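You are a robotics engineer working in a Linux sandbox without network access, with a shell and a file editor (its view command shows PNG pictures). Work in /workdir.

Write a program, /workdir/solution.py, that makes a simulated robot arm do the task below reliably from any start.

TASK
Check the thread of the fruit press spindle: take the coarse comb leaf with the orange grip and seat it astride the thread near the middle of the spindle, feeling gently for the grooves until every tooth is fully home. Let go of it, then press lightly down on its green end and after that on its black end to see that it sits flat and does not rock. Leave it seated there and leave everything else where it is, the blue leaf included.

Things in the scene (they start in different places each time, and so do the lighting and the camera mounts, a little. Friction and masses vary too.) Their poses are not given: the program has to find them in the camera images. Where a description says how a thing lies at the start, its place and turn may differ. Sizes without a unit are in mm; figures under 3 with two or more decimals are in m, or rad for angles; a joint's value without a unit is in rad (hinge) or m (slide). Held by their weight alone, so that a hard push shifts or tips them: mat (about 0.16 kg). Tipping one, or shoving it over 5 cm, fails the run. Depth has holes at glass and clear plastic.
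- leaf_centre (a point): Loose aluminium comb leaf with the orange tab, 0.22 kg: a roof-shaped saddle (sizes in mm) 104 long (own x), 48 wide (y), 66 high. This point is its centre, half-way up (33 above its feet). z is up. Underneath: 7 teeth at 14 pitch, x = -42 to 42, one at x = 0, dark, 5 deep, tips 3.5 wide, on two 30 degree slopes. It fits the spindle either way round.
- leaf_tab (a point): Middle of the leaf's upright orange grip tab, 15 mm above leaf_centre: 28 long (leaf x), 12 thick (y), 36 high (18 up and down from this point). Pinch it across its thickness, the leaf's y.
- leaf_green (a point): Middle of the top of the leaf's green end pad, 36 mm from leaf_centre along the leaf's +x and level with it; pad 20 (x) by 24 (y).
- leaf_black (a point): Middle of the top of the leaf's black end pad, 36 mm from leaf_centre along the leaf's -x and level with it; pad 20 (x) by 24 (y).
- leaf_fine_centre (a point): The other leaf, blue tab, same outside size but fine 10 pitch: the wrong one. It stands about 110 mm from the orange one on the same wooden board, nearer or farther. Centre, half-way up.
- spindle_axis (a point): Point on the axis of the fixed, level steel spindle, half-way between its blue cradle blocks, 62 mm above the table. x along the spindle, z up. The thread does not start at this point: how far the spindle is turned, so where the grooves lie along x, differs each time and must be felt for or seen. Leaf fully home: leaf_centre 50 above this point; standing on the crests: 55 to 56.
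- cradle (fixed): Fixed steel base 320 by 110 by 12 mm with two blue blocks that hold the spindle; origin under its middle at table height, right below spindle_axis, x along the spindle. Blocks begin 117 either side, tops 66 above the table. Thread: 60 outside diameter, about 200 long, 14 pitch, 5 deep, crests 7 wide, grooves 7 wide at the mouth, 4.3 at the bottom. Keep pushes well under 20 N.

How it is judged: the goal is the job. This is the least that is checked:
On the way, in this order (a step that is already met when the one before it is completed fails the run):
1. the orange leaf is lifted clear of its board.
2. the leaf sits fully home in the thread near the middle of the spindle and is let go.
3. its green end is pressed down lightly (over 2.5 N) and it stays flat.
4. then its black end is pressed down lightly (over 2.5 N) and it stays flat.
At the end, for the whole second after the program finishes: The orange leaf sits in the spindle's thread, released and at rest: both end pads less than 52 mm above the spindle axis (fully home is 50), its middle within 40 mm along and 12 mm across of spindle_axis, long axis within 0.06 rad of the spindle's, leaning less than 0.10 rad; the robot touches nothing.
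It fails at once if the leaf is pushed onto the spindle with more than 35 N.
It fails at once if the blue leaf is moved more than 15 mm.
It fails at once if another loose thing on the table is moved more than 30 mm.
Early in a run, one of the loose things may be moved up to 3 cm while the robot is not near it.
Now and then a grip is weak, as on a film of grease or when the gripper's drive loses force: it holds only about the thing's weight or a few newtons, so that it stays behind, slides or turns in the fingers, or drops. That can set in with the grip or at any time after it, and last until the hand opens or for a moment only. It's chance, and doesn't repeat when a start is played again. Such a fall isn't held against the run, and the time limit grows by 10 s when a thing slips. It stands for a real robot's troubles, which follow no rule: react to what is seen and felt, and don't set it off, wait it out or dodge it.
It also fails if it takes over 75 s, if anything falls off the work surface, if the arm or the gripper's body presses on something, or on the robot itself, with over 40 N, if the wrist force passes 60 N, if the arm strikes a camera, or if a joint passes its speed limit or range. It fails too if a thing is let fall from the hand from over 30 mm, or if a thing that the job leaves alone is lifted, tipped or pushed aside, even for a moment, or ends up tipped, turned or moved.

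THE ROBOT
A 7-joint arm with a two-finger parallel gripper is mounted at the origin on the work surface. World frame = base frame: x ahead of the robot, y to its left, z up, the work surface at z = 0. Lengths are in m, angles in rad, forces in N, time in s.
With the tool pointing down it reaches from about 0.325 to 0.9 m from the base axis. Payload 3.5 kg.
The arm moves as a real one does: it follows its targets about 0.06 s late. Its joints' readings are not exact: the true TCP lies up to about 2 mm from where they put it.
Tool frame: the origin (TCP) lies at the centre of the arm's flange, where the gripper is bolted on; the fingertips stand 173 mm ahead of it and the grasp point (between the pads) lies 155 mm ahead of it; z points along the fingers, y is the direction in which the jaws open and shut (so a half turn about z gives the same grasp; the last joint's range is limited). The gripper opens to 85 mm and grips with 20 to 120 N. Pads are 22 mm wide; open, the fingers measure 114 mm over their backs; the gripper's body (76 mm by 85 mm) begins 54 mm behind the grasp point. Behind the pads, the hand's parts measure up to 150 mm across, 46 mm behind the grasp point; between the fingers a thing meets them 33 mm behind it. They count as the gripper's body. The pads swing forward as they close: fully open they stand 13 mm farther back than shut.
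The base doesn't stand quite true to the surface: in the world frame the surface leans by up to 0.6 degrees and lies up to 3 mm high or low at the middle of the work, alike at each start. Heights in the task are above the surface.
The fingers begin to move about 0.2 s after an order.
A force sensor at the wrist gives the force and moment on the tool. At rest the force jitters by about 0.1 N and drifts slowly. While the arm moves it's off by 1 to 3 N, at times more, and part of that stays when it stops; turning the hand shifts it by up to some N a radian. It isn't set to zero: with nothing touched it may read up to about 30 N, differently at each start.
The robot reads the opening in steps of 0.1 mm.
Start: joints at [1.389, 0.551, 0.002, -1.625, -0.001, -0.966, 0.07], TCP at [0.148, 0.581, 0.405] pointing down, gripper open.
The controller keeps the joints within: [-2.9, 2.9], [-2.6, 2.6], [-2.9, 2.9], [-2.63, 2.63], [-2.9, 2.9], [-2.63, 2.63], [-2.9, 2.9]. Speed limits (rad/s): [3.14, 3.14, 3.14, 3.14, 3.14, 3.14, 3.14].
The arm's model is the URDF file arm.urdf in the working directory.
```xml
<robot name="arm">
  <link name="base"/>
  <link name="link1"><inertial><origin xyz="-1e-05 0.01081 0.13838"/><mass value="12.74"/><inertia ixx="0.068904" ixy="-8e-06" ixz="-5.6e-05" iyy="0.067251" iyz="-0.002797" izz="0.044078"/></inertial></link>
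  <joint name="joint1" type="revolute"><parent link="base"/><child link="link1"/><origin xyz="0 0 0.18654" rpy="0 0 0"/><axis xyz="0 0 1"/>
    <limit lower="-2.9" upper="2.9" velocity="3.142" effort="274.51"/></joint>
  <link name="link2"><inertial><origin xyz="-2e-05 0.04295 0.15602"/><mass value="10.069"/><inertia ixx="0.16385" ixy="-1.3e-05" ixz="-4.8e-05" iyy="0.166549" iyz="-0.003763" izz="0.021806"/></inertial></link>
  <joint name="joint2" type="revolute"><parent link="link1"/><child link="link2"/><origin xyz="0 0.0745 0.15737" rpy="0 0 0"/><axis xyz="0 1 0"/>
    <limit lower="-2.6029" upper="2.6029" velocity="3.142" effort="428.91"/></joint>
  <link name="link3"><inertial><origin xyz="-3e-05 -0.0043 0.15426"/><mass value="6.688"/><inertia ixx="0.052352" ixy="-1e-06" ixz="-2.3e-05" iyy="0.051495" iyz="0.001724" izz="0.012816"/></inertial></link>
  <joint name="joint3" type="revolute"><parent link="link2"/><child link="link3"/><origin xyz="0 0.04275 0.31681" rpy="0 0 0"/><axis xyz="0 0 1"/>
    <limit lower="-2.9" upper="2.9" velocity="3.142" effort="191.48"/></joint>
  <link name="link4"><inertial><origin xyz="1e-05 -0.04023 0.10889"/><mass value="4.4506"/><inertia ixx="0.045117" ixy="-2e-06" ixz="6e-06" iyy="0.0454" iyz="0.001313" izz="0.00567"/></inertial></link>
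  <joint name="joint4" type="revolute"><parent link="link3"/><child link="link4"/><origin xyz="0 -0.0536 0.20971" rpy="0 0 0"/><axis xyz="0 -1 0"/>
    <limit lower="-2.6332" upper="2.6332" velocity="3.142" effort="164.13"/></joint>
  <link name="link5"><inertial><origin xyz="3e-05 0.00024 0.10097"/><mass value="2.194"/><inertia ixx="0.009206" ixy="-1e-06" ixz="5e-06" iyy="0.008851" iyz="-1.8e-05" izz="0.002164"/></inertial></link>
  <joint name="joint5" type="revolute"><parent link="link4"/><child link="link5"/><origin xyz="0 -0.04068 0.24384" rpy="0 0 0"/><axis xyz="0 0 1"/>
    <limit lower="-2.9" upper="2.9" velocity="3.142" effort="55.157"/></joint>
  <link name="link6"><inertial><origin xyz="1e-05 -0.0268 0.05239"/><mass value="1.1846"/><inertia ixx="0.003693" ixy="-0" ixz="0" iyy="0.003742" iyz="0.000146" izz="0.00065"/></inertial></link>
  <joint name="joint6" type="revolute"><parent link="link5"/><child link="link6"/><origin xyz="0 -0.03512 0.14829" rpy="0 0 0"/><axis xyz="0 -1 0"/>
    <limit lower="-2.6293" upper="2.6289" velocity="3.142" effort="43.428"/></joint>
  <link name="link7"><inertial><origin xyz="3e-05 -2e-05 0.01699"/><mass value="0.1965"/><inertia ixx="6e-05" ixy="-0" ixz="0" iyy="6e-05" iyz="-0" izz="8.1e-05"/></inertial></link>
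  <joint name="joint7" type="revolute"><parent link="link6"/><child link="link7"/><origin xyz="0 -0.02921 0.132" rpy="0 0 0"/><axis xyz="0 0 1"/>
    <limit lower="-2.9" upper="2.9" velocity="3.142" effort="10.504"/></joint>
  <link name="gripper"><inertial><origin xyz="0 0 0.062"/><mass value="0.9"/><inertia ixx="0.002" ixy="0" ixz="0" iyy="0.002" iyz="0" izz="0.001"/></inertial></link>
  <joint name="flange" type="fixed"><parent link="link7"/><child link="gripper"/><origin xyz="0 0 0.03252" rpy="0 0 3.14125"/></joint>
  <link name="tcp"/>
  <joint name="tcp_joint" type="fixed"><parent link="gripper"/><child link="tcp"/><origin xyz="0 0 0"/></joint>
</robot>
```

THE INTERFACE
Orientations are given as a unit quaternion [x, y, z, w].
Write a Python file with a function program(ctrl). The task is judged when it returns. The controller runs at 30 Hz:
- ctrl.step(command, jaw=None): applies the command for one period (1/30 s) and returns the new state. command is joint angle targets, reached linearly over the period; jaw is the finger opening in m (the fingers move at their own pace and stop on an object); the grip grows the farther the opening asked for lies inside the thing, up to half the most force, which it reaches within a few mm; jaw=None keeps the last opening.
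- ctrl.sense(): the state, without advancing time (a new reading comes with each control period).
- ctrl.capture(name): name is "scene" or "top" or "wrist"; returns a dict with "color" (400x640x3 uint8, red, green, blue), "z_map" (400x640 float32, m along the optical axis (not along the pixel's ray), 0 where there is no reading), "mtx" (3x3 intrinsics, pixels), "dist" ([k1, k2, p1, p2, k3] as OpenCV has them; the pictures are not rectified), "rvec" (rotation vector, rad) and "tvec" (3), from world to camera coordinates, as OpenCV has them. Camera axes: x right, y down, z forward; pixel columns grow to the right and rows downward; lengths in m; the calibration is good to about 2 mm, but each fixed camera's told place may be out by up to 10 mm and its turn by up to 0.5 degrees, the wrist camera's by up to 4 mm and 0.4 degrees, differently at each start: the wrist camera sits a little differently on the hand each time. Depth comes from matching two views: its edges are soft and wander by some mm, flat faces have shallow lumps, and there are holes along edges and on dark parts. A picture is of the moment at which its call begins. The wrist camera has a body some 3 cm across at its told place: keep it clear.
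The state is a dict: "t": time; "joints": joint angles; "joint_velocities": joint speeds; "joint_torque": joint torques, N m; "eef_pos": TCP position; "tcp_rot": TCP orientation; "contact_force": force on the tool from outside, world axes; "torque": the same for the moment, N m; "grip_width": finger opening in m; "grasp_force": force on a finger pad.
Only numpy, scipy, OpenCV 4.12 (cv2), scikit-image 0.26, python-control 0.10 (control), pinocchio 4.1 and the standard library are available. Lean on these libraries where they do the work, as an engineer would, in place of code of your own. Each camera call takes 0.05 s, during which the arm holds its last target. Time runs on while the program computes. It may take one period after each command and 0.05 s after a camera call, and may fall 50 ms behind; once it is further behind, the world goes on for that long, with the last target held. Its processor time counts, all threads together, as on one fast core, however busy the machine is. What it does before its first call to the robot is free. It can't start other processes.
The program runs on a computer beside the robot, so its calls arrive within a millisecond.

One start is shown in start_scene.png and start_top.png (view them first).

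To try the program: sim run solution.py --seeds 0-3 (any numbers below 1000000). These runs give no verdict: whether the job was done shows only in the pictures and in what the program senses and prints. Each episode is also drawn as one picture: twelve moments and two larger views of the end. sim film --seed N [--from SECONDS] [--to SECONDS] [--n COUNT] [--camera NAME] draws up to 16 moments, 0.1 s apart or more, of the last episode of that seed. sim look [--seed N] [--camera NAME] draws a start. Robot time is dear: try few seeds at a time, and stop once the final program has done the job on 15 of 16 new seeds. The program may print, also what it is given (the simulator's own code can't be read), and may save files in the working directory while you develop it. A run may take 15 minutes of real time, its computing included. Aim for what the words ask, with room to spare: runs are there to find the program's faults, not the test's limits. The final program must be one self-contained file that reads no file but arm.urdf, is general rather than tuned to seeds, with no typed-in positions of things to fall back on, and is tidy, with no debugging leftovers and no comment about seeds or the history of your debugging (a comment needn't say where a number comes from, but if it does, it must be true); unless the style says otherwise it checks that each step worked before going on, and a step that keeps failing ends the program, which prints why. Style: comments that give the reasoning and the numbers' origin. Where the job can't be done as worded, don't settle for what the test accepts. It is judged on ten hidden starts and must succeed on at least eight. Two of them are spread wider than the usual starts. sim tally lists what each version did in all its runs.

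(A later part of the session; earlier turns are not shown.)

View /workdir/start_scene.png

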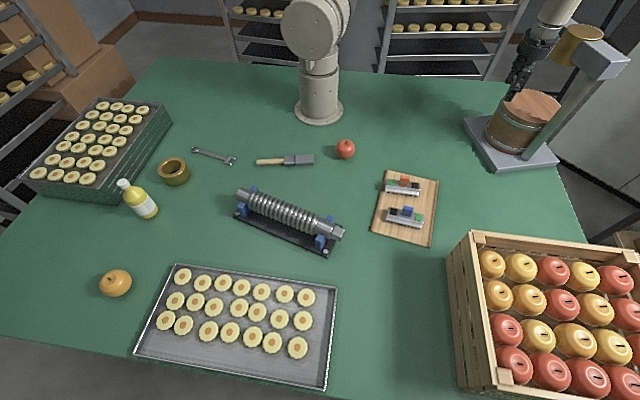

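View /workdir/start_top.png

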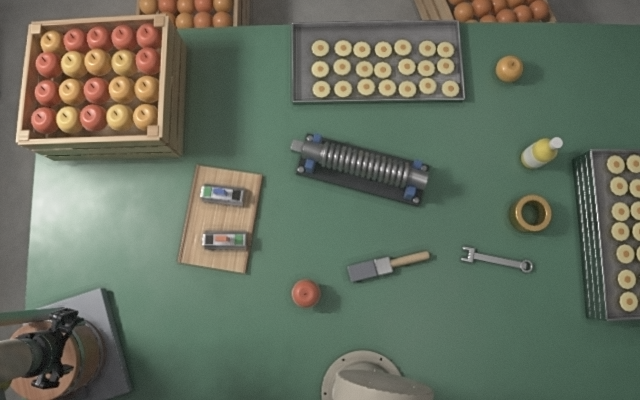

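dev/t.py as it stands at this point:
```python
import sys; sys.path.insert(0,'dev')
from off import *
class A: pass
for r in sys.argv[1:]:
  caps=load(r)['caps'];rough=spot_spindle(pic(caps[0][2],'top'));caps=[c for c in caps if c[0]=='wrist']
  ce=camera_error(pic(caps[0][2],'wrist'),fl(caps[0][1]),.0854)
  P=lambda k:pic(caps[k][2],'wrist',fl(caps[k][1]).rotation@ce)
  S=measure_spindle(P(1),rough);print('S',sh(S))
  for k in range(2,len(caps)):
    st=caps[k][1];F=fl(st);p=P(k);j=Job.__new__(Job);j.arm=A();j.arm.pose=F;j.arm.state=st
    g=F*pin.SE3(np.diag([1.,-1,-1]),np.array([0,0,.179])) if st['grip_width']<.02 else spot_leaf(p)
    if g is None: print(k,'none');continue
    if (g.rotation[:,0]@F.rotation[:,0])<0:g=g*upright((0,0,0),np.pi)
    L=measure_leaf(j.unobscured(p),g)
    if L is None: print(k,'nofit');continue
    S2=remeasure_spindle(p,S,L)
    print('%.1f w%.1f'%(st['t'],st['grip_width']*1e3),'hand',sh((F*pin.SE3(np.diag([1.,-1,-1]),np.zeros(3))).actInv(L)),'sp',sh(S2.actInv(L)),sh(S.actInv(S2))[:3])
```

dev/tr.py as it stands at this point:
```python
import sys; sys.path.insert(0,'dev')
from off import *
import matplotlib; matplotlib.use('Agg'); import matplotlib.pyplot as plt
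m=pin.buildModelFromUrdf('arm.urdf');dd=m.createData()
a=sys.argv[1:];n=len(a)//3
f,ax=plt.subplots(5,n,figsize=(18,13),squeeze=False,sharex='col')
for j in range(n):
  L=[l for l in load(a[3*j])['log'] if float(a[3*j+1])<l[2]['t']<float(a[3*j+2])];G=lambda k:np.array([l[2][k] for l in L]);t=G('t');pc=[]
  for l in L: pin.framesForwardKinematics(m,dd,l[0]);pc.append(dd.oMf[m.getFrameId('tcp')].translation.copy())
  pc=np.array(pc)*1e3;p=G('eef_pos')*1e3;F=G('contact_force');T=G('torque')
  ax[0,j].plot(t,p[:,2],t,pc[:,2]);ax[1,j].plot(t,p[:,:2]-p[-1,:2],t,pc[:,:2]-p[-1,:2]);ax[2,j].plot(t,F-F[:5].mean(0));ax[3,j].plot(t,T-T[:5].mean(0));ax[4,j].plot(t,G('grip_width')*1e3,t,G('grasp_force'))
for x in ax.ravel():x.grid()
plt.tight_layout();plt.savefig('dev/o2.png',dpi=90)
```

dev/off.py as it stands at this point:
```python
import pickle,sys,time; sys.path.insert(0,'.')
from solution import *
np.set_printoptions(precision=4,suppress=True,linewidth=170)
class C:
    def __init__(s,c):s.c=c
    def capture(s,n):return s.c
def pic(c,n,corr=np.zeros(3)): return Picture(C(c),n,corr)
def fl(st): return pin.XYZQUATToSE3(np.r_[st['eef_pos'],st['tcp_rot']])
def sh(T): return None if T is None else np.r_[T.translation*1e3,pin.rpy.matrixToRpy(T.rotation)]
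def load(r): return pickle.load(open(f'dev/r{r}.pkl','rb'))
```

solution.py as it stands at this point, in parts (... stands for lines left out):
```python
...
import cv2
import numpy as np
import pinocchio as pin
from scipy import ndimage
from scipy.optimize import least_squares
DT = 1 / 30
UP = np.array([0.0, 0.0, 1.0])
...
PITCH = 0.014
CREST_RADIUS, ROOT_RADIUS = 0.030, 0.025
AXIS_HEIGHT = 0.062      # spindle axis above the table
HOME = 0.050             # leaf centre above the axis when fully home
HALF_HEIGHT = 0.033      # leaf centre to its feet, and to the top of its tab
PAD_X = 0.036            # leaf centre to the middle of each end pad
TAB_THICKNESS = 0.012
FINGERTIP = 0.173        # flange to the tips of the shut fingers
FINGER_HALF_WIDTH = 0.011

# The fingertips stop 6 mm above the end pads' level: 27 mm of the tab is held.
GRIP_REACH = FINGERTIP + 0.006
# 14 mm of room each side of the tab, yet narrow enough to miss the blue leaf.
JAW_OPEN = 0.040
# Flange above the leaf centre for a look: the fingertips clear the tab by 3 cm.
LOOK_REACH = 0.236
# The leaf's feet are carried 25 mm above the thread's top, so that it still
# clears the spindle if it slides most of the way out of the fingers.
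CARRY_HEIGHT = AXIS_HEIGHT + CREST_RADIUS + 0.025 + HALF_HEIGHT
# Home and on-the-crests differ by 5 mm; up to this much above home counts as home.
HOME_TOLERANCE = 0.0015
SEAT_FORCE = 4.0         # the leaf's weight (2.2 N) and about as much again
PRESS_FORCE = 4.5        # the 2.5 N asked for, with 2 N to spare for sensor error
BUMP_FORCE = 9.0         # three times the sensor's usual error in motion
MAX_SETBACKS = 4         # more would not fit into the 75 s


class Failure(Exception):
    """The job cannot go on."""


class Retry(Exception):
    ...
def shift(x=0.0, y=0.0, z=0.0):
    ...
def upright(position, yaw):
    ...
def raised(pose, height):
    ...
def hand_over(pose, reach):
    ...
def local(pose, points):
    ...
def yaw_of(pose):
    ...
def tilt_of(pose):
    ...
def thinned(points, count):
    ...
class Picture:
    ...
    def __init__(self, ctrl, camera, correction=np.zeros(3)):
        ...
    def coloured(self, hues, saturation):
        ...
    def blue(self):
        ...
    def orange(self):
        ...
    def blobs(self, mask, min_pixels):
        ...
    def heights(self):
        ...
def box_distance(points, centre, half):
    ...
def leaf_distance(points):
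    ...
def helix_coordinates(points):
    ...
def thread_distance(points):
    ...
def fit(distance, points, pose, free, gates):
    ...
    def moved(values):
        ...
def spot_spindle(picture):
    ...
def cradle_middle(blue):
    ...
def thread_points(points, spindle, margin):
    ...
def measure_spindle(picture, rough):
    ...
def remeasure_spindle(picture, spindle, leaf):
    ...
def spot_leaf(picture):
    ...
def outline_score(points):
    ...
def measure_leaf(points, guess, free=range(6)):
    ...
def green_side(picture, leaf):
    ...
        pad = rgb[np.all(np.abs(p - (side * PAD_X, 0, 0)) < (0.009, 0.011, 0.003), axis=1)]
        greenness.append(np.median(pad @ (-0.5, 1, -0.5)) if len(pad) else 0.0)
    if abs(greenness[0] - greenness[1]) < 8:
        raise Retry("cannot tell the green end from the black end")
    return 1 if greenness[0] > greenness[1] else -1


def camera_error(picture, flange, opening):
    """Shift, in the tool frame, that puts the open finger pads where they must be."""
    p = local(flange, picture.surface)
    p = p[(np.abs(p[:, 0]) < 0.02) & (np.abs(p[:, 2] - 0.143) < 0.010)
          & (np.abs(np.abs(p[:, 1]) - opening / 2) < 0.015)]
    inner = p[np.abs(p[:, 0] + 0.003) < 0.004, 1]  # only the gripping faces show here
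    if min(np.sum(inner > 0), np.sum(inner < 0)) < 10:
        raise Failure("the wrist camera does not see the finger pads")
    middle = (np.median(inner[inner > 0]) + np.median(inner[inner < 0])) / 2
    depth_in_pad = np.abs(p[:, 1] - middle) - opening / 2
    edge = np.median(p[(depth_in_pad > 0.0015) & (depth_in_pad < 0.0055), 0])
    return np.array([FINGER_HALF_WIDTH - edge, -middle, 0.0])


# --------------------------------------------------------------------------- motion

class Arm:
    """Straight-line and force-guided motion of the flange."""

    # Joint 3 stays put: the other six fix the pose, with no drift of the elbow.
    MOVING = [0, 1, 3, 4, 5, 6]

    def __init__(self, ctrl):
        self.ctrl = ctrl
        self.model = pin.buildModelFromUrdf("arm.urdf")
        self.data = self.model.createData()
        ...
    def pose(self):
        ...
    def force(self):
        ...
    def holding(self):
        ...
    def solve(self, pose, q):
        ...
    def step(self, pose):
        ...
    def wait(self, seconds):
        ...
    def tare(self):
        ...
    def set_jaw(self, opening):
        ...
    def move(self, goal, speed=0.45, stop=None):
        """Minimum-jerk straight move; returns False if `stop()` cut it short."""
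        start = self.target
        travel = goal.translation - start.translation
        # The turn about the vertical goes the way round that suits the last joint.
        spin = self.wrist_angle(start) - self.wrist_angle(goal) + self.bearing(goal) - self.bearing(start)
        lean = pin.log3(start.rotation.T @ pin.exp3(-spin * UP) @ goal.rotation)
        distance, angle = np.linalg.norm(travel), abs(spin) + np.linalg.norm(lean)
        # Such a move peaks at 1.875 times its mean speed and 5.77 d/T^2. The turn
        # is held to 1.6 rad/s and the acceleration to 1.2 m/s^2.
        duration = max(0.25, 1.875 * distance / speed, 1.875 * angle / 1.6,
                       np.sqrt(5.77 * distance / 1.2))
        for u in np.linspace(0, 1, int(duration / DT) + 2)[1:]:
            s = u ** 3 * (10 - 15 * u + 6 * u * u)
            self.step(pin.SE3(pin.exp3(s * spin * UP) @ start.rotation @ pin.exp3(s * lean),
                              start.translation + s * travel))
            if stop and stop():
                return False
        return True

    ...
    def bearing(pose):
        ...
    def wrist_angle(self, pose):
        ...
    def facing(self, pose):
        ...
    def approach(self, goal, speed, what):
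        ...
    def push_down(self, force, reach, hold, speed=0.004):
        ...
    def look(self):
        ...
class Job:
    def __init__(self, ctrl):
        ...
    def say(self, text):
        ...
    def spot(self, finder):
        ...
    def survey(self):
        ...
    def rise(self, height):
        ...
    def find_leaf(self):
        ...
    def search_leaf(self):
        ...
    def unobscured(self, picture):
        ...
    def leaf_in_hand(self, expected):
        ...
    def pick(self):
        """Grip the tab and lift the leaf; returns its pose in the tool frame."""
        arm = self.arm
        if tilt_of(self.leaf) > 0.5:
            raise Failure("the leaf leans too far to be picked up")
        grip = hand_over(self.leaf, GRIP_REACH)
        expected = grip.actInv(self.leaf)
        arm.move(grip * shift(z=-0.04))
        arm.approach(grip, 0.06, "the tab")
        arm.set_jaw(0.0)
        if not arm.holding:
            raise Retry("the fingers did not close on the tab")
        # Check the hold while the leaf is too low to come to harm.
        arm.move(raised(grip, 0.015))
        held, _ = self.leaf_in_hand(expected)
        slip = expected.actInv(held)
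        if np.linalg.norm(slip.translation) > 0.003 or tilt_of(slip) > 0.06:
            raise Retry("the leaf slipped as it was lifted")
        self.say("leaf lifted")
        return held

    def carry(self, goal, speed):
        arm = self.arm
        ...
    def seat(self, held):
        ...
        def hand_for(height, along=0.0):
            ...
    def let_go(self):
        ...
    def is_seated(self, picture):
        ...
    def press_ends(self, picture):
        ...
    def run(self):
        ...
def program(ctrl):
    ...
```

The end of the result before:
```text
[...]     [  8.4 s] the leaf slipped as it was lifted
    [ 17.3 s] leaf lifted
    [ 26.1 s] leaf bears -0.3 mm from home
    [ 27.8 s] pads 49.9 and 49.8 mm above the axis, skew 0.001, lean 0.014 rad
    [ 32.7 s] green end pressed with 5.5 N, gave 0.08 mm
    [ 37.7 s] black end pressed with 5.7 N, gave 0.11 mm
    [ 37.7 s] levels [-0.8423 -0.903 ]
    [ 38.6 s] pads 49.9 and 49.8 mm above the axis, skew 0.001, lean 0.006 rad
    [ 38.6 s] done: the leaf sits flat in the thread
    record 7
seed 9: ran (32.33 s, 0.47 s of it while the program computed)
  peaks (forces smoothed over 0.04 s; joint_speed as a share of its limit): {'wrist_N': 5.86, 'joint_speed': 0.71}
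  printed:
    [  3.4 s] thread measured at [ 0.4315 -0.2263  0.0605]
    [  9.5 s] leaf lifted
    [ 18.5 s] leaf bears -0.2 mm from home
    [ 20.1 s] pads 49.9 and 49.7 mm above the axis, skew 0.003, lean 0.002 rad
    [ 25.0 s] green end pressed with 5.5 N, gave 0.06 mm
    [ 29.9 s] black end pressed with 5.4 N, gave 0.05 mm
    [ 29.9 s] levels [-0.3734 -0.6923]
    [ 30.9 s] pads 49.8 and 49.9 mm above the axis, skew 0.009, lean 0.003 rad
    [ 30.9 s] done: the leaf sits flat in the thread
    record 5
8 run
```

```bash
cd /workdir; for r in 2 4 6 7; do python3 dev/t.py $r | head -5 | cut -c1-85; done; python3 dev/tr.py 2 5.5 14 4 5.5 14 6 5.5 14
cat > dev/t3.py <<'E'
import sys; sys.path.insert(0,'dev')
from off import *
import matplotlib; matplotlib.use('Agg'); import matplotlib.pyplot as plt
lev={1:1.04,2:-1.55,0:3.98,4:2.75,3:-2.33,6:-.22,7:-.87,5:-.53}
f,ax=plt.subplots(1,2,figsize=(18,10))
for r,l in lev.items():
  caps=[c for c in load(r)['caps'] if c[0]=='wrist'];F=fl(caps[0][1]);p=pic(caps[0][2],'wrist');ce=camera_error(p,F,.0854)
  q=(local(F,p.surface)+ce)*1e3;d=abs(q[:,1])-42.7
  m=(abs(q[:,0])<9)&(d>.8)&(d<4)&(q[:,2]>110)&(q[:,2]<135)
  print(r,ce*1e3,l,m.sum(),np.median(q[m,2]),np.median(q[m,2])-l)
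  m=(abs(q[:,0])<15)&(d>-3)&(d<15)&(q[:,2]>105)&(q[:,2]<170)
  ax[0].plot(d[m],q[m,2]-l,'.',ms=1);ax[1].plot(q[m,0],q[m,2]-l,'.',ms=1)
plt.tight_layout();plt.savefig('dev/o.png',dpi=90)
E
python3 dev/t3.py
```

View /workdir/dev/o2.png

View /workdir/dev/o.png

```text
S [ 459.6933 -153.4426   62.0228    0.       -0.0005    1.6268]
5.5 w40.0 hand [   1.6482    7.5669 -238.6754    0.0121    0.0098   -0.0311] sp [351.
3 nofit
14.4 w40.0 hand [   0.3772   -7.4871 -235.9818    0.0163    0.0079   -0.0058] sp [344
17.5 w10.9 hand [   0.1597   -0.1845 -179.2575    0.003     0.0004    0.0038] sp [344
S [427.4446  23.3644  58.2201   0.      -0.0001   1.4172]
5.2 w40.0 hand [   3.924     1.0435 -236.8482   -0.009    -0.005     0.0254] sp [429.
3 nofit
13.6 w40.0 hand [  -0.0301   10.4142 -235.716    -0.0064   -0.0061   -0.0011] sp [421
16.7 w11.0 hand [   0.3456    0.0979 -179.0456   -0.0011    0.0023   -0.0051] sp [421
S [531.9079  20.8534  60.7286  -0.       0.0032   1.3821]
5.2 w40.0 hand [   3.78      2.3678 -239.4153    0.002     0.0124   -0.0181] sp [230.
3 nofit
13.9 w40.0 hand [   0.2428   -0.4892 -236.0344    0.0012    0.0112    0.0079] sp [230
17.0 w10.9 hand [   0.211    -0.4894 -179.0639    0.0044    0.0011    0.0067] sp [230
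S [452.7407 -77.4298  61.6956   0.      -0.0026   1.7691]
5.3 w40.0 hand [   4.2506    4.8939 -240.1694   -0.0016    0.0025    0.0081] sp [405.
3 nofit
14.2 w40.0 hand [   0.1586    9.8731 -235.4862   -0.006     0.0012   -0.0041] sp [408
17.3 w10.9 hand [  -0.017     0.3755 -179.3051   -0.0055   -0.0004   -0.0049] sp [408
1 [ 4.2737 -0.6881  0.    ] 1.04 212 123.45646289433316 122.41646289433315
2 [ 0.8359 -0.2919  0.    ] -1.55 233 120.79925339913282 122.34925339913282
0 [ 0.6899 -0.1554  0.    ] 3.98 154 126.17729090150986 122.19729090150986
4 [-1.3252 -0.996   0.    ] 2.75 205 124.70073479632826 121.95073479632826
3 [ 1.4861 -1.4524  0.    ] -2.33 217 119.83408313524015 122.16408313524015
6 [1.5011 1.0365 0.    ] -0.22 212 122.02794836660097 122.24794836660097
7 [2.1054 1.3036 0.    ] -0.87 201 121.59619796735869 122.4661979673587
5 [ 1.4064 -1.6703  0.    ] -0.53 213 121.5639443053467 122.0939443053467
```

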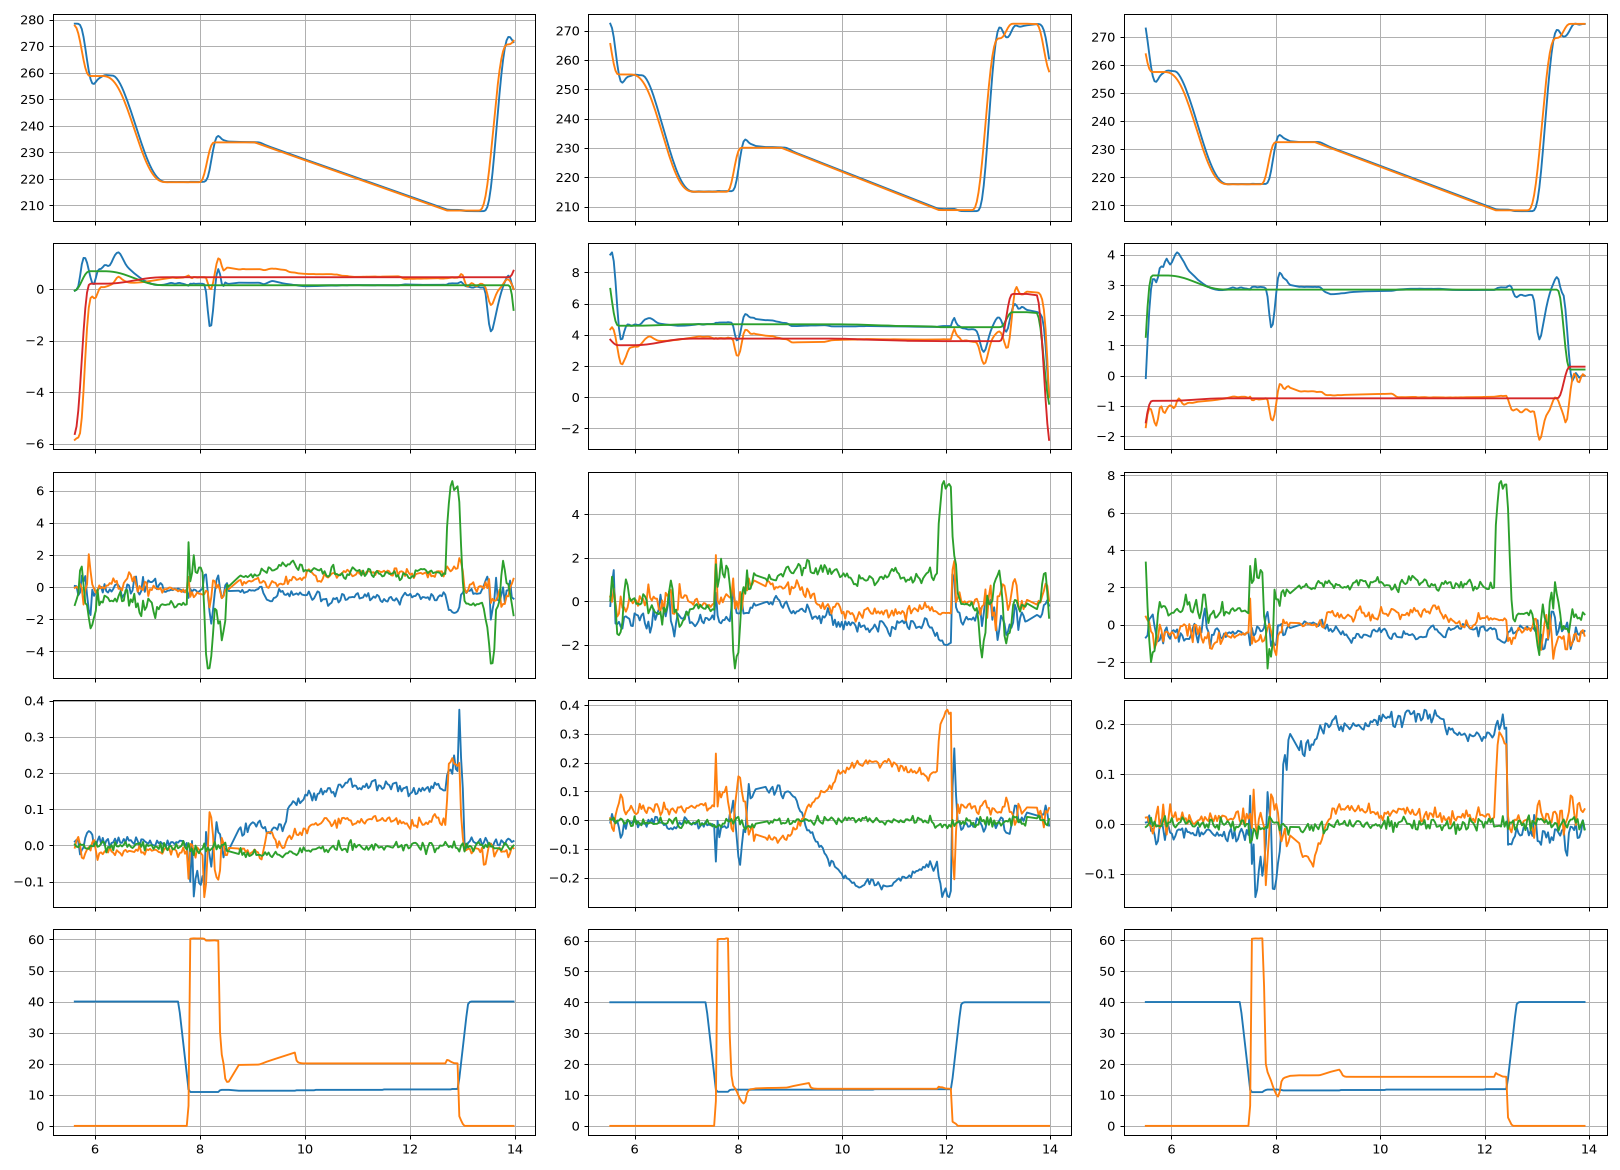

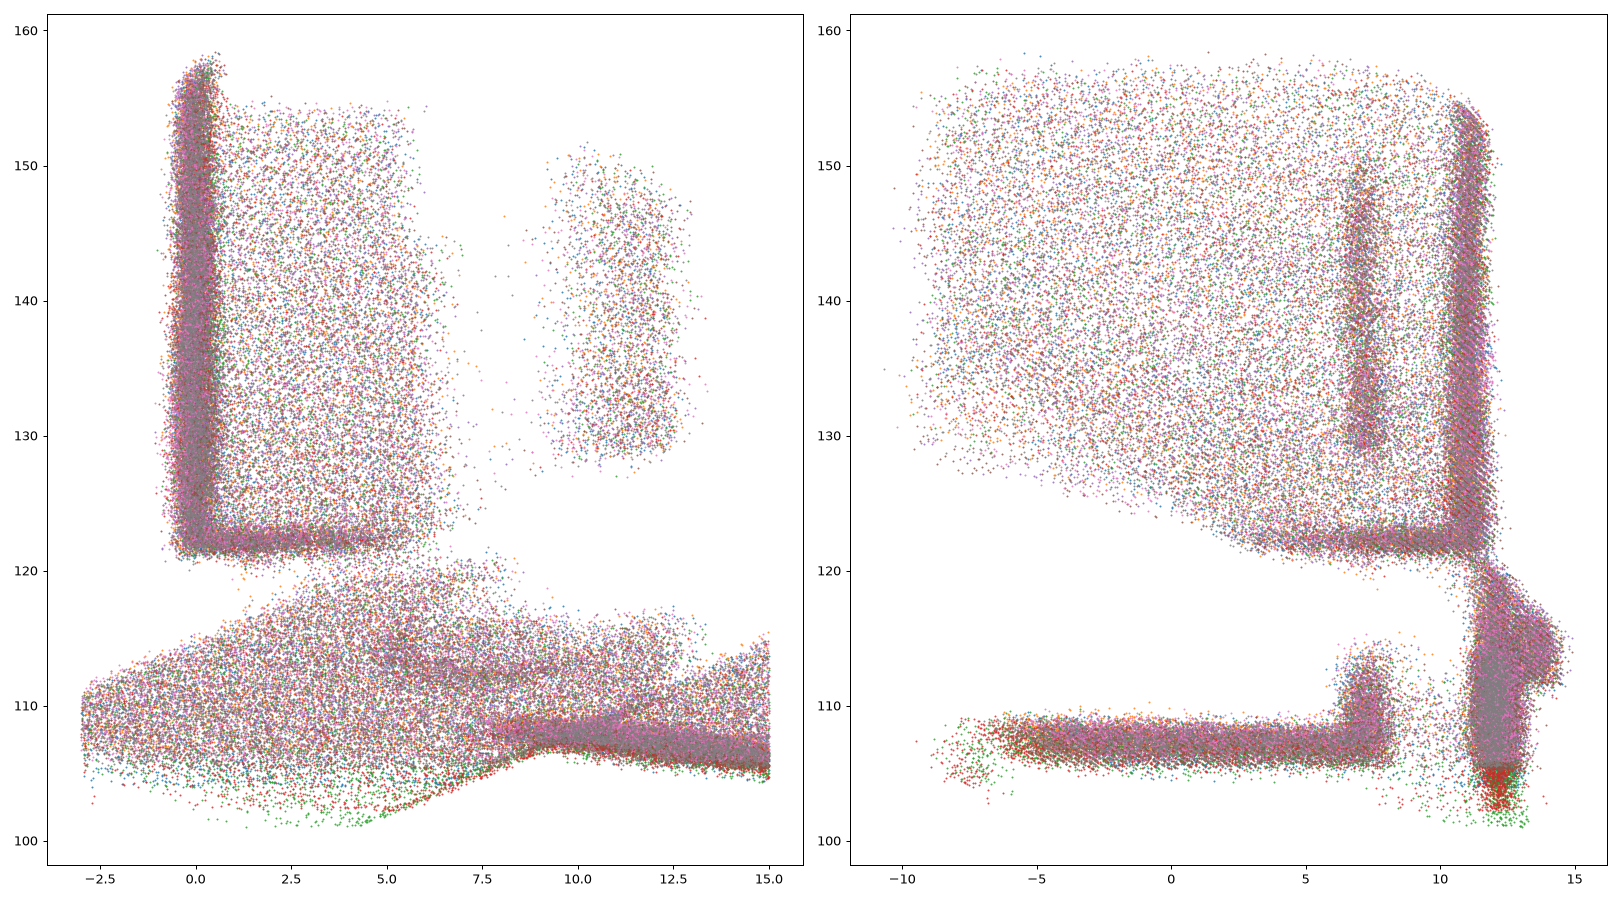

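```bash
cd /workdir; cat > dev/ed.py <<'E'
s=open('solution.py').read()
def rep(a,b):
    global s
    assert s.count(a)==1,a
    s=s.replace(a,b)
def between(a,b,new):
    global s
    i=s.index(a);j=s.index(b,i);s=s[:i]+new+s[j:]
def save(): open('solution.py','w').write(s)
E
python3 - <<'E'
exec(open('dev/ed.py').read())
rep("""FINGER_HALF_WIDTH = 0.011
""","""FINGER_HALF_WIDTH = 0.011
# Flange to the back ledge of the fully open pads: measured in wrist pictures,
# against the height at which the fingertips touched the leaf.
FINGER_LEDGE = 0.1222
""")
between("def camera_error","# -----",'''def camera_error(picture, flange, opening):
    """Shift, in the tool frame, that puts the fully open finger pads where they must be."""
    def median(values):
        if len(values) < 10:
            raise Failure("the wrist camera does not see the finger pads")
        return np.median(values)

    p = local(flange, picture.surface)
    x, y, z = p[(np.abs(p[:, 0]) < 0.02) & (np.abs(p[:, 2] - 0.135) < 0.020)
                & (np.abs(np.abs(p[:, 1]) - opening / 2) < 0.015)].T
    on_pads = z > 0.133
    # The gripping faces give y, the pads' edges facing the camera x, their ledges z.
    faces = on_pads & (np.abs(x + 0.003) < 0.004)
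    middle = (median(y[faces & (y > 0)]) + median(y[faces & (y < 0)])) / 2
    inside = np.abs(np.abs(y - middle) - opening / 2 - 0.003) < 0.002
    edge = median(x[on_pads & inside])
    ledge = median(z[~on_pads & inside & (np.abs(edge - x - 0.0045) < 0.003)])
    return np.array([FINGER_HALF_WIDTH - edge, -middle, FINGER_LEDGE - ledge])


''')
rep("acceleration to 1.2 m/s^2","acceleration to 0.9 m/s^2")
rep("max(0.25, 1.875","max(0.3, 1.875")
rep("distance / 1.2)","distance / 0.9)")
between("        # Check the hold while","        self.say(\"leaf lifted",'''        # Check the hold while the leaf is too low to come to harm.
        rest, firm = self.leaf.translation[2], arm.state["grasp_force"]
        arm.move(raised(grip, 0.015), 0.05)
        held, _ = self.leaf_in_hand(expected)
        slip = expected.actInv(held)
        if (np.linalg.norm(slip.translation) > 0.003 or tilt_of(slip) > 0.06
                or arm.state["grasp_force"] < WEAK_GRIP):
            arm.push_down(3.0, self.leaf.translation[2] - rest, DT, speed=0.007)
            arm.set_jaw(JAW_OPEN)
            raise Retry("the grip was too weak to lift the leaf safely")
''')
rep("""rest, firm = self.leaf.translation[2], arm.state["grasp_force"]""","rest = self.leaf.translation[2]")
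rep("MAX_SETBACKS = 4 ","WEAK_GRIP = 40.0         # a sound grip reads 60 N on the pads\nMAX_SETBACKS = 4 ")
save()
E
python3 dev/t3.py | cut -c1-50; mkdir dev/b2; mv dev/r?.pkl dev/b2; cat solution.py dev/wrap.py > dev/run.py; sim run dev/run.py --seeds 10-17 | grep -v drawn
```

```text
1 [ 4.2683 -0.6933 -1.1783] 1.04 217 122.294660189
2 [ 0.8155 -0.2872  1.3472] -1.55 234 122.14658043
0 [ 0.645  -0.1512 -3.9626] 3.98 158 122.231942696
4 [-1.3646 -0.9839 -2.5473] 2.75 208 122.154411175
3 [ 1.4939 -1.4493  2.3446] -2.33 218 122.17983228
6 [1.4867 1.0368 0.1569] -0.22 212 122.18489481849
7 [2.0897 1.3072 0.6034] -0.87 203 122.19955389994
5 [ 1.3984 -1.6656  0.6059] -0.53 212 122.14464470
seed 10: ran (34.53 s, 0.46 s of it while the program computed)
  peaks (forces smoothed over 0.04 s; joint_speed as a share of its limit): {'wrist_N': 6.17, 'joint_speed': 0.47}
  printed:
    [  3.6 s] thread measured at [ 0.5887 -0.2403  0.0583]
    [ 10.3 s] leaf lifted
    [ 20.4 s] leaf bears -0.0 mm from home
    [ 22.2 s] pads 50.1 and 50.1 mm above the axis, skew 0.000, lean 0.010 rad
    [ 27.1 s] green end pressed with 6.0 N, gave 0.10 mm
    [ 31.9 s] black end pressed with 6.2 N, gave 0.12 mm
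    [ 31.9 s] levels [0.4866 0.3721]
    [ 33.0 s] pads 50.1 and 50.1 mm above the axis, skew 0.003, lean 0.011 rad
    [ 33.0 s] done: the leaf sits flat in the thread
    record 2
seed 11: ran (35.01 s, 0.47 s of it while the program computed)
  peaks (forces smoothed over 0.04 s; joint_speed as a share of its limit): {'wrist_N': 6.08, 'joint_speed': 0.49}
  printed:
    [  3.5 s] thread measured at [ 0.5373 -0.2234  0.0593]
    [ 10.4 s] leaf lifted
    [ 20.8 s] leaf bears -0.1 mm from home
    [ 22.6 s] pads 50.1 and 49.9 mm above the axis, skew 0.000, lean 0.013 rad
    [ 27.6 s] green end pressed with 6.0 N, gave 0.11 mm
    [ 32.4 s] black end pressed with 6.0 N, gave 0.11 mm
    [ 32.4 s] levels [0.2    0.1334]
    [ 33.5 s] pads 50.1 and 50.0 mm above the axis, skew 0.001, lean 0.007 rad
    [ 33.5 s] done: the leaf sits flat in the thread
    record 3
seed 12: ran (32.26 s, 0.49 s of it while the program computed)
  peaks (forces smoothed over 0.04 s; joint_speed as a share of its limit): {'wrist_N': 6.2, 'joint_speed': 0.42}
  printed:
    [  2.9 s] thread measured at [0.4937 0.0111 0.0608]
    [  8.9 s] leaf lifted
    [ 18.2 s] leaf bears -0.1 mm from home
    [ 20.0 s] pads 49.8 and 49.9 mm above the axis, skew 0.003, lean 0.001 rad
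    [ 24.9 s] green end pressed with 5.6 N, gave 0.06 mm
    [ 29.7 s] black end pressed with 6.1 N, gave 0.09 mm
    [ 29.7 s] levels [-0.238   0.0359]
    [ 30.8 s] pads 49.9 and 49.9 mm above the axis, skew 0.005, lean 0.003 rad
    [ 30.8 s] done: the leaf sits flat in the thread
    record 0
seed 13: ran (31.86 s, 0.49 s of it while the program computed)
  peaks (forces smoothed over 0.04 s; joint_speed as a share of its limit): {'wrist_N': 6.06, 'joint_speed': 0.46}
  printed:
    [  3.1 s] thread measured at [ 0.4934 -0.0665  0.06  ]
    [  9.0 s] leaf lifted
    [ 18.0 s] leaf bears -0.1 mm from home
    [ 19.8 s] pads 50.1 and 50.0 mm above the axis, skew 0.002, lean 0.006 rad
    [ 24.6 s] green end pressed with 5.4 N, gave 0.06 mm
    [ 29.3 s] black end pressed with 6.1 N, gave 0.08 mm
    [ 29.3 s] levels [0.0083 0.2178]
    [ 30.4 s] pads 50.0 and 50.0 mm above the axis, skew 0.007, lean 0.017 rad
    [ 30.4 s] done: the leaf sits flat in the thread
    record 1
seed 14: ran (33.84 s, 0.54 s of it while the program computed)
  peaks (forces smoothed over 0.04 s; joint_speed as a share of its limit): {'wrist_N': 6.05, 'joint_speed': 0.65}
  printed:
    [  3.3 s] thread measured at [ 0.4342 -0.1935  0.0602]
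    [  9.9 s] leaf lifted
    [ 19.8 s] leaf bears -0.1 mm from home
    [ 21.6 s] pads 50.0 and 50.0 mm above the axis, skew 0.003, lean 0.010 rad
    [ 26.5 s] green end pressed with 5.8 N, gave 0.06 mm
    [ 31.3 s] black end pressed with 5.9 N, gave 0.10 mm
    [ 31.3 s] levels [-0.0229  0.0265]
    [ 32.4 s] pads 50.0 and 50.0 mm above the axis, skew 0.005, lean 0.010 rad
    [ 32.4 s] done: the leaf sits flat in the thread
    record 5
seed 15: ran (30.59 s, 0.46 s of it while the program computed)
  peaks (forces smoothed over 0.04 s; joint_speed as a share of its limit): {'wrist_N': 6.25, 'joint_speed': 0.41}
  printed:
    [  2.8 s] thread measured at [0.5172 0.0383 0.0606]
    [  8.4 s] leaf lifted
    [ 16.6 s] leaf bears -0.2 mm from home
    [ 18.4 s] pads 49.8 and 49.8 mm above the axis, skew 0.006, lean 0.006 rad
    [ 23.3 s] green end pressed with 6.2 N, gave 0.09 mm
    [ 28.0 s] black end pressed with 6.2 N, gave 0.10 mm
    [ 28.0 s] levels [-0.1941  0.3523]
    [ 29.1 s] pads 49.9 and 49.9 mm above the axis, skew 0.000, lean 0.006 rad
    [ 29.1 s] done: the leaf sits flat in the thread
    record 4
seed 16: ran (38.53 s, 0.73 s of it while the program computed)
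  peaks (forces smoothed over 0.04 s; joint_speed as a share of its limit): {'wrist_N': 5.73, 'joint_speed': 0.57}
  printed:
    [  3.4 s] thread measured at [ 0.4402 -0.192   0.06  ]
    [ 10.7 s] the grip was too weak to lift the leaf safely
    [ 15.2 s] leaf lifted
    [ 24.7 s] leaf bears -0.2 mm from home
    [ 26.5 s] pads 49.9 and 49.9 mm above the axis, skew 0.003, lean 0.005 rad
    [ 31.2 s] green end pressed with 5.5 N, gave 0.05 mm
    [ 36.0 s] black end pressed with 5.7 N, gave 0.08 mm
    [ 36.0 s] levels [0.2793 0.074 ]
    [ 37.1 s] pads 50.0 and 49.9 mm above the axis, skew 0.003, lean 0.001 rad
    [ 37.1 s] done: the leaf sits flat in the thread
    record 7
seed 17: ran (32.21 s, 0.44 s of it while the program computed)
  peaks (forces smoothed over 0.04 s; joint_speed as a share of its limit): {'wrist_N': 6.03, 'joint_speed': 0.72}
  printed:
    [  3.2 s] thread measured at [ 0.5598 -0.1045  0.0595]
    [  9.4 s] leaf lifted
    [ 18.1 s] leaf bears -0.1 mm from home
    [ 19.9 s] pads 50.0 and 49.9 mm above the axis, skew 0.001, lean 0.004 rad
    [ 24.7 s] green end pressed with 6.0 N, gave 0.07 mm
    [ 29.6 s] black end pressed with 5.9 N, gave 0.08 mm
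    [ 29.6 s] levels [0.169  0.0687]
    [ 30.7 s] pads 50.0 and 49.9 mm above the axis, skew 0.000, lean 0.002 rad
    [ 30.7 s] done: the leaf sits flat in the thread
    record 6
8 run
```

```bash
cd /workdir; cat > dev/gf.py <<'E'
import sys,glob,pickle,numpy as np
for f in sorted(sum([glob.glob(a+'/r*.pkl') for a in sys.argv[1:]],[])):
    L=pickle.load(open(f,'rb'))['log'];t=np.array([l[2]['t'] for l in L]);g=np.array([l[2]['grasp_force'] for l in L]);w=np.array([l[2]['grip_width'] for l in L]);z=np.array([l[2]['eef_pos'][2] for l in L])
    h=(w>.008)&(w<.0125)&(g>0);e=np.flatnonzero(np.diff(h.astype(int)));out=[]
    for a,b in zip(e[::2],e[1::2]):
        if b-a<6: continue
        k=np.flatnonzero(g[a+3:b-1]<50)
        out.append('hold %.1f-%.1f'%(t[a],t[b])+(' WEAK at +%.2fs dz %.0f for %d, %.0fN'%(t[a+3+k[0]]-t[a],1e3*(z[a+3+k[0]]-z[a]),len(k),np.median(g[a+3+k])) if len(k) else ''))
    print(f,out)
E
python3 dev/gf.py dev dev/b2; mkdir dev/b3; mv dev/r?.pkl dev/b3
cat > dev/inj_drop.py <<'E'

_carry=Job.carry
def _c(self,goal,speed):
    arm=self.arm;d=np.linalg.norm((goal.translation-arm.target.translation)[:2])
    if d>.1 and not hasattr(self,'did'):
        self.did=1;k=0
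        while True:
            try: open(f'dev/lock{k}','x');break
            except FileExistsError:k+=1
        left=LEFT[k%len(LEFT)];print('drop with',left,'left of',d);st=arm.ctrl.step;n=[0]
        def step(q,jaw=None):
            if np.linalg.norm((goal.translation-arm.target.translation)[:2])<left or n[0]:
                n[0]+=1
                if n[0]<9: jaw=.0135
            return st(q,jaw=jaw)
        arm.ctrl.step=step
    _carry(self,goal,speed)
Job.carry=_c
E
rm -f dev/lock*; (cat solution.py; echo "LEFT=[.3,.22,.15,.07]"; cat dev/inj_drop.py dev/wrap.py) > dev/run.py; sim run dev/run.py --seeds 10-13
```

```text
dev/b2/r0.pkl ['hold 8.4-19.1']
dev/b2/r1.pkl ['hold 8.7-19.4']
dev/b2/r2.pkl ['hold 7.8-12.9 WEAK at +0.63s dz 17 for 130, 20N', 'hold 16.7-26.3']
dev/b2/r3.pkl ['hold 8.4-18.0']
dev/b2/r4.pkl ['hold 7.5-12.1 WEAK at +0.30s dz 0 for 122, 12N', 'hold 15.9-25.9']
dev/b2/r5.pkl ['hold 8.7-18.7']
dev/b2/r6.pkl ['hold 7.5-12.4 WEAK at +0.30s dz 0 for 134, 16N', 'hold 16.2-25.2']
dev/b2/r7.pkl ['hold 7.6-12.7 WEAK at +0.30s dz 0 for 137, 14N', 'hold 16.5-26.3 WEAK at +1.68s dz 111 for 3, 15N']
dev/r0.pkl ['hold 7.9-18.4']
dev/r1.pkl ['hold 7.9-18.2']
dev/r2.pkl ['hold 9.2-20.6']
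dev/r3.pkl ['hold 9.3-21.0']
dev/r4.pkl ['hold 7.3-16.8']
dev/r5.pkl ['hold 8.9-20.0']
dev/r6.pkl ['hold 8.4-18.4']
dev/r7.pkl ['hold 8.5-10.3 WEAK at +0.30s dz 0 for 39, 9N', 'hold 14.2-24.9']
seed 10: ran (18.57 s, 0.28 s of it while the program computed)
  peaks (forces smoothed over 0.04 s; joint_speed as a share of its limit): {'wrist_N': 3.08, 'joint_speed': 0.47}
  printed:
    [  3.6 s] thread measured at [ 0.5887 -0.2404  0.0582]
    [ 10.3 s] leaf lifted
    drop with 0.07 left of 0.5843566720974729
    [ 14.4 s] the leaf fell from the fingers
    [ 17.1 s] stopped: no upright orange leaf is to be seen
    record 2
seed 11: ran (18.56 s, 0.28 s of it while the program computed)
  peaks (forces smoothed over 0.04 s; joint_speed as a share of its limit): {'wrist_N': 3.46, 'joint_speed': 0.49}
  printed:
    [  3.5 s] thread measured at [ 0.5374 -0.2234  0.0593]
    [ 10.4 s] leaf lifted
    drop with 0.15 left of 0.6374044891510672
    [ 14.4 s] the leaf fell from the fingers
    [ 17.2 s] stopped: no upright orange leaf is to be seen
    record 1
seed 12: ran (39.67 s, 0.55 s of it while the program computed)
  peaks (forces smoothed over 0.04 s; joint_speed as a share of its limit): {'wrist_N': 5.92, 'joint_speed': 0.42}
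  printed:
    [  2.9 s] thread measured at [0.4939 0.011  0.0608]
    [  8.9 s] leaf lifted
    drop with 0.3 left of 0.44624402783916123
    [ 11.5 s] the leaf fell from the fingers
    [ 17.8 s] leaf lifted
    [ 25.6 s] leaf bears -0.1 mm from home
    [ 27.4 s] pads 49.9 and 49.9 mm above the axis, skew 0.004, lean 0.001 rad
    [ 32.3 s] green end pressed with 5.5 N, gave 0.06 mm
    [ 37.1 s] black end pressed with 5.5 N, gave 0.05 mm
    [ 37.1 s] levels [-0.1644  0.0332]
    [ 38.2 s] pads 49.9 and 49.9 mm above the axis, skew 0.003, lean 0.007 rad
    [ 38.2 s] done: the leaf sits flat in the thread
    record 3
seed 13: ran (15.9 s, 0.45 s of it while the program computed)
  peaks (forces smoothed over 0.04 s; joint_speed as a share of its limit): {'wrist_N': 4.03, 'joint_speed': 0.46}
  printed:
    [  3.0 s] thread measured at [ 0.4934 -0.0665  0.06  ]
    [  9.0 s] leaf lifted
    drop with 0.22 left of 0.39869748816768025
    [ 11.6 s] the leaf fell from the fingers
    [ 14.4 s] stopped: no upright orange leaf is to be seen
    record 0
seed 10 drawn, picture: /workdir/pics/film_30_10.png
seed 11 drawn, picture: /workdir/pics/film_30_11.png
seed 12 drawn, picture: /workdir/pics/film_30_12.png
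seed 13 drawn, picture: /workdir/pics/film_30_13.png
4 run
```

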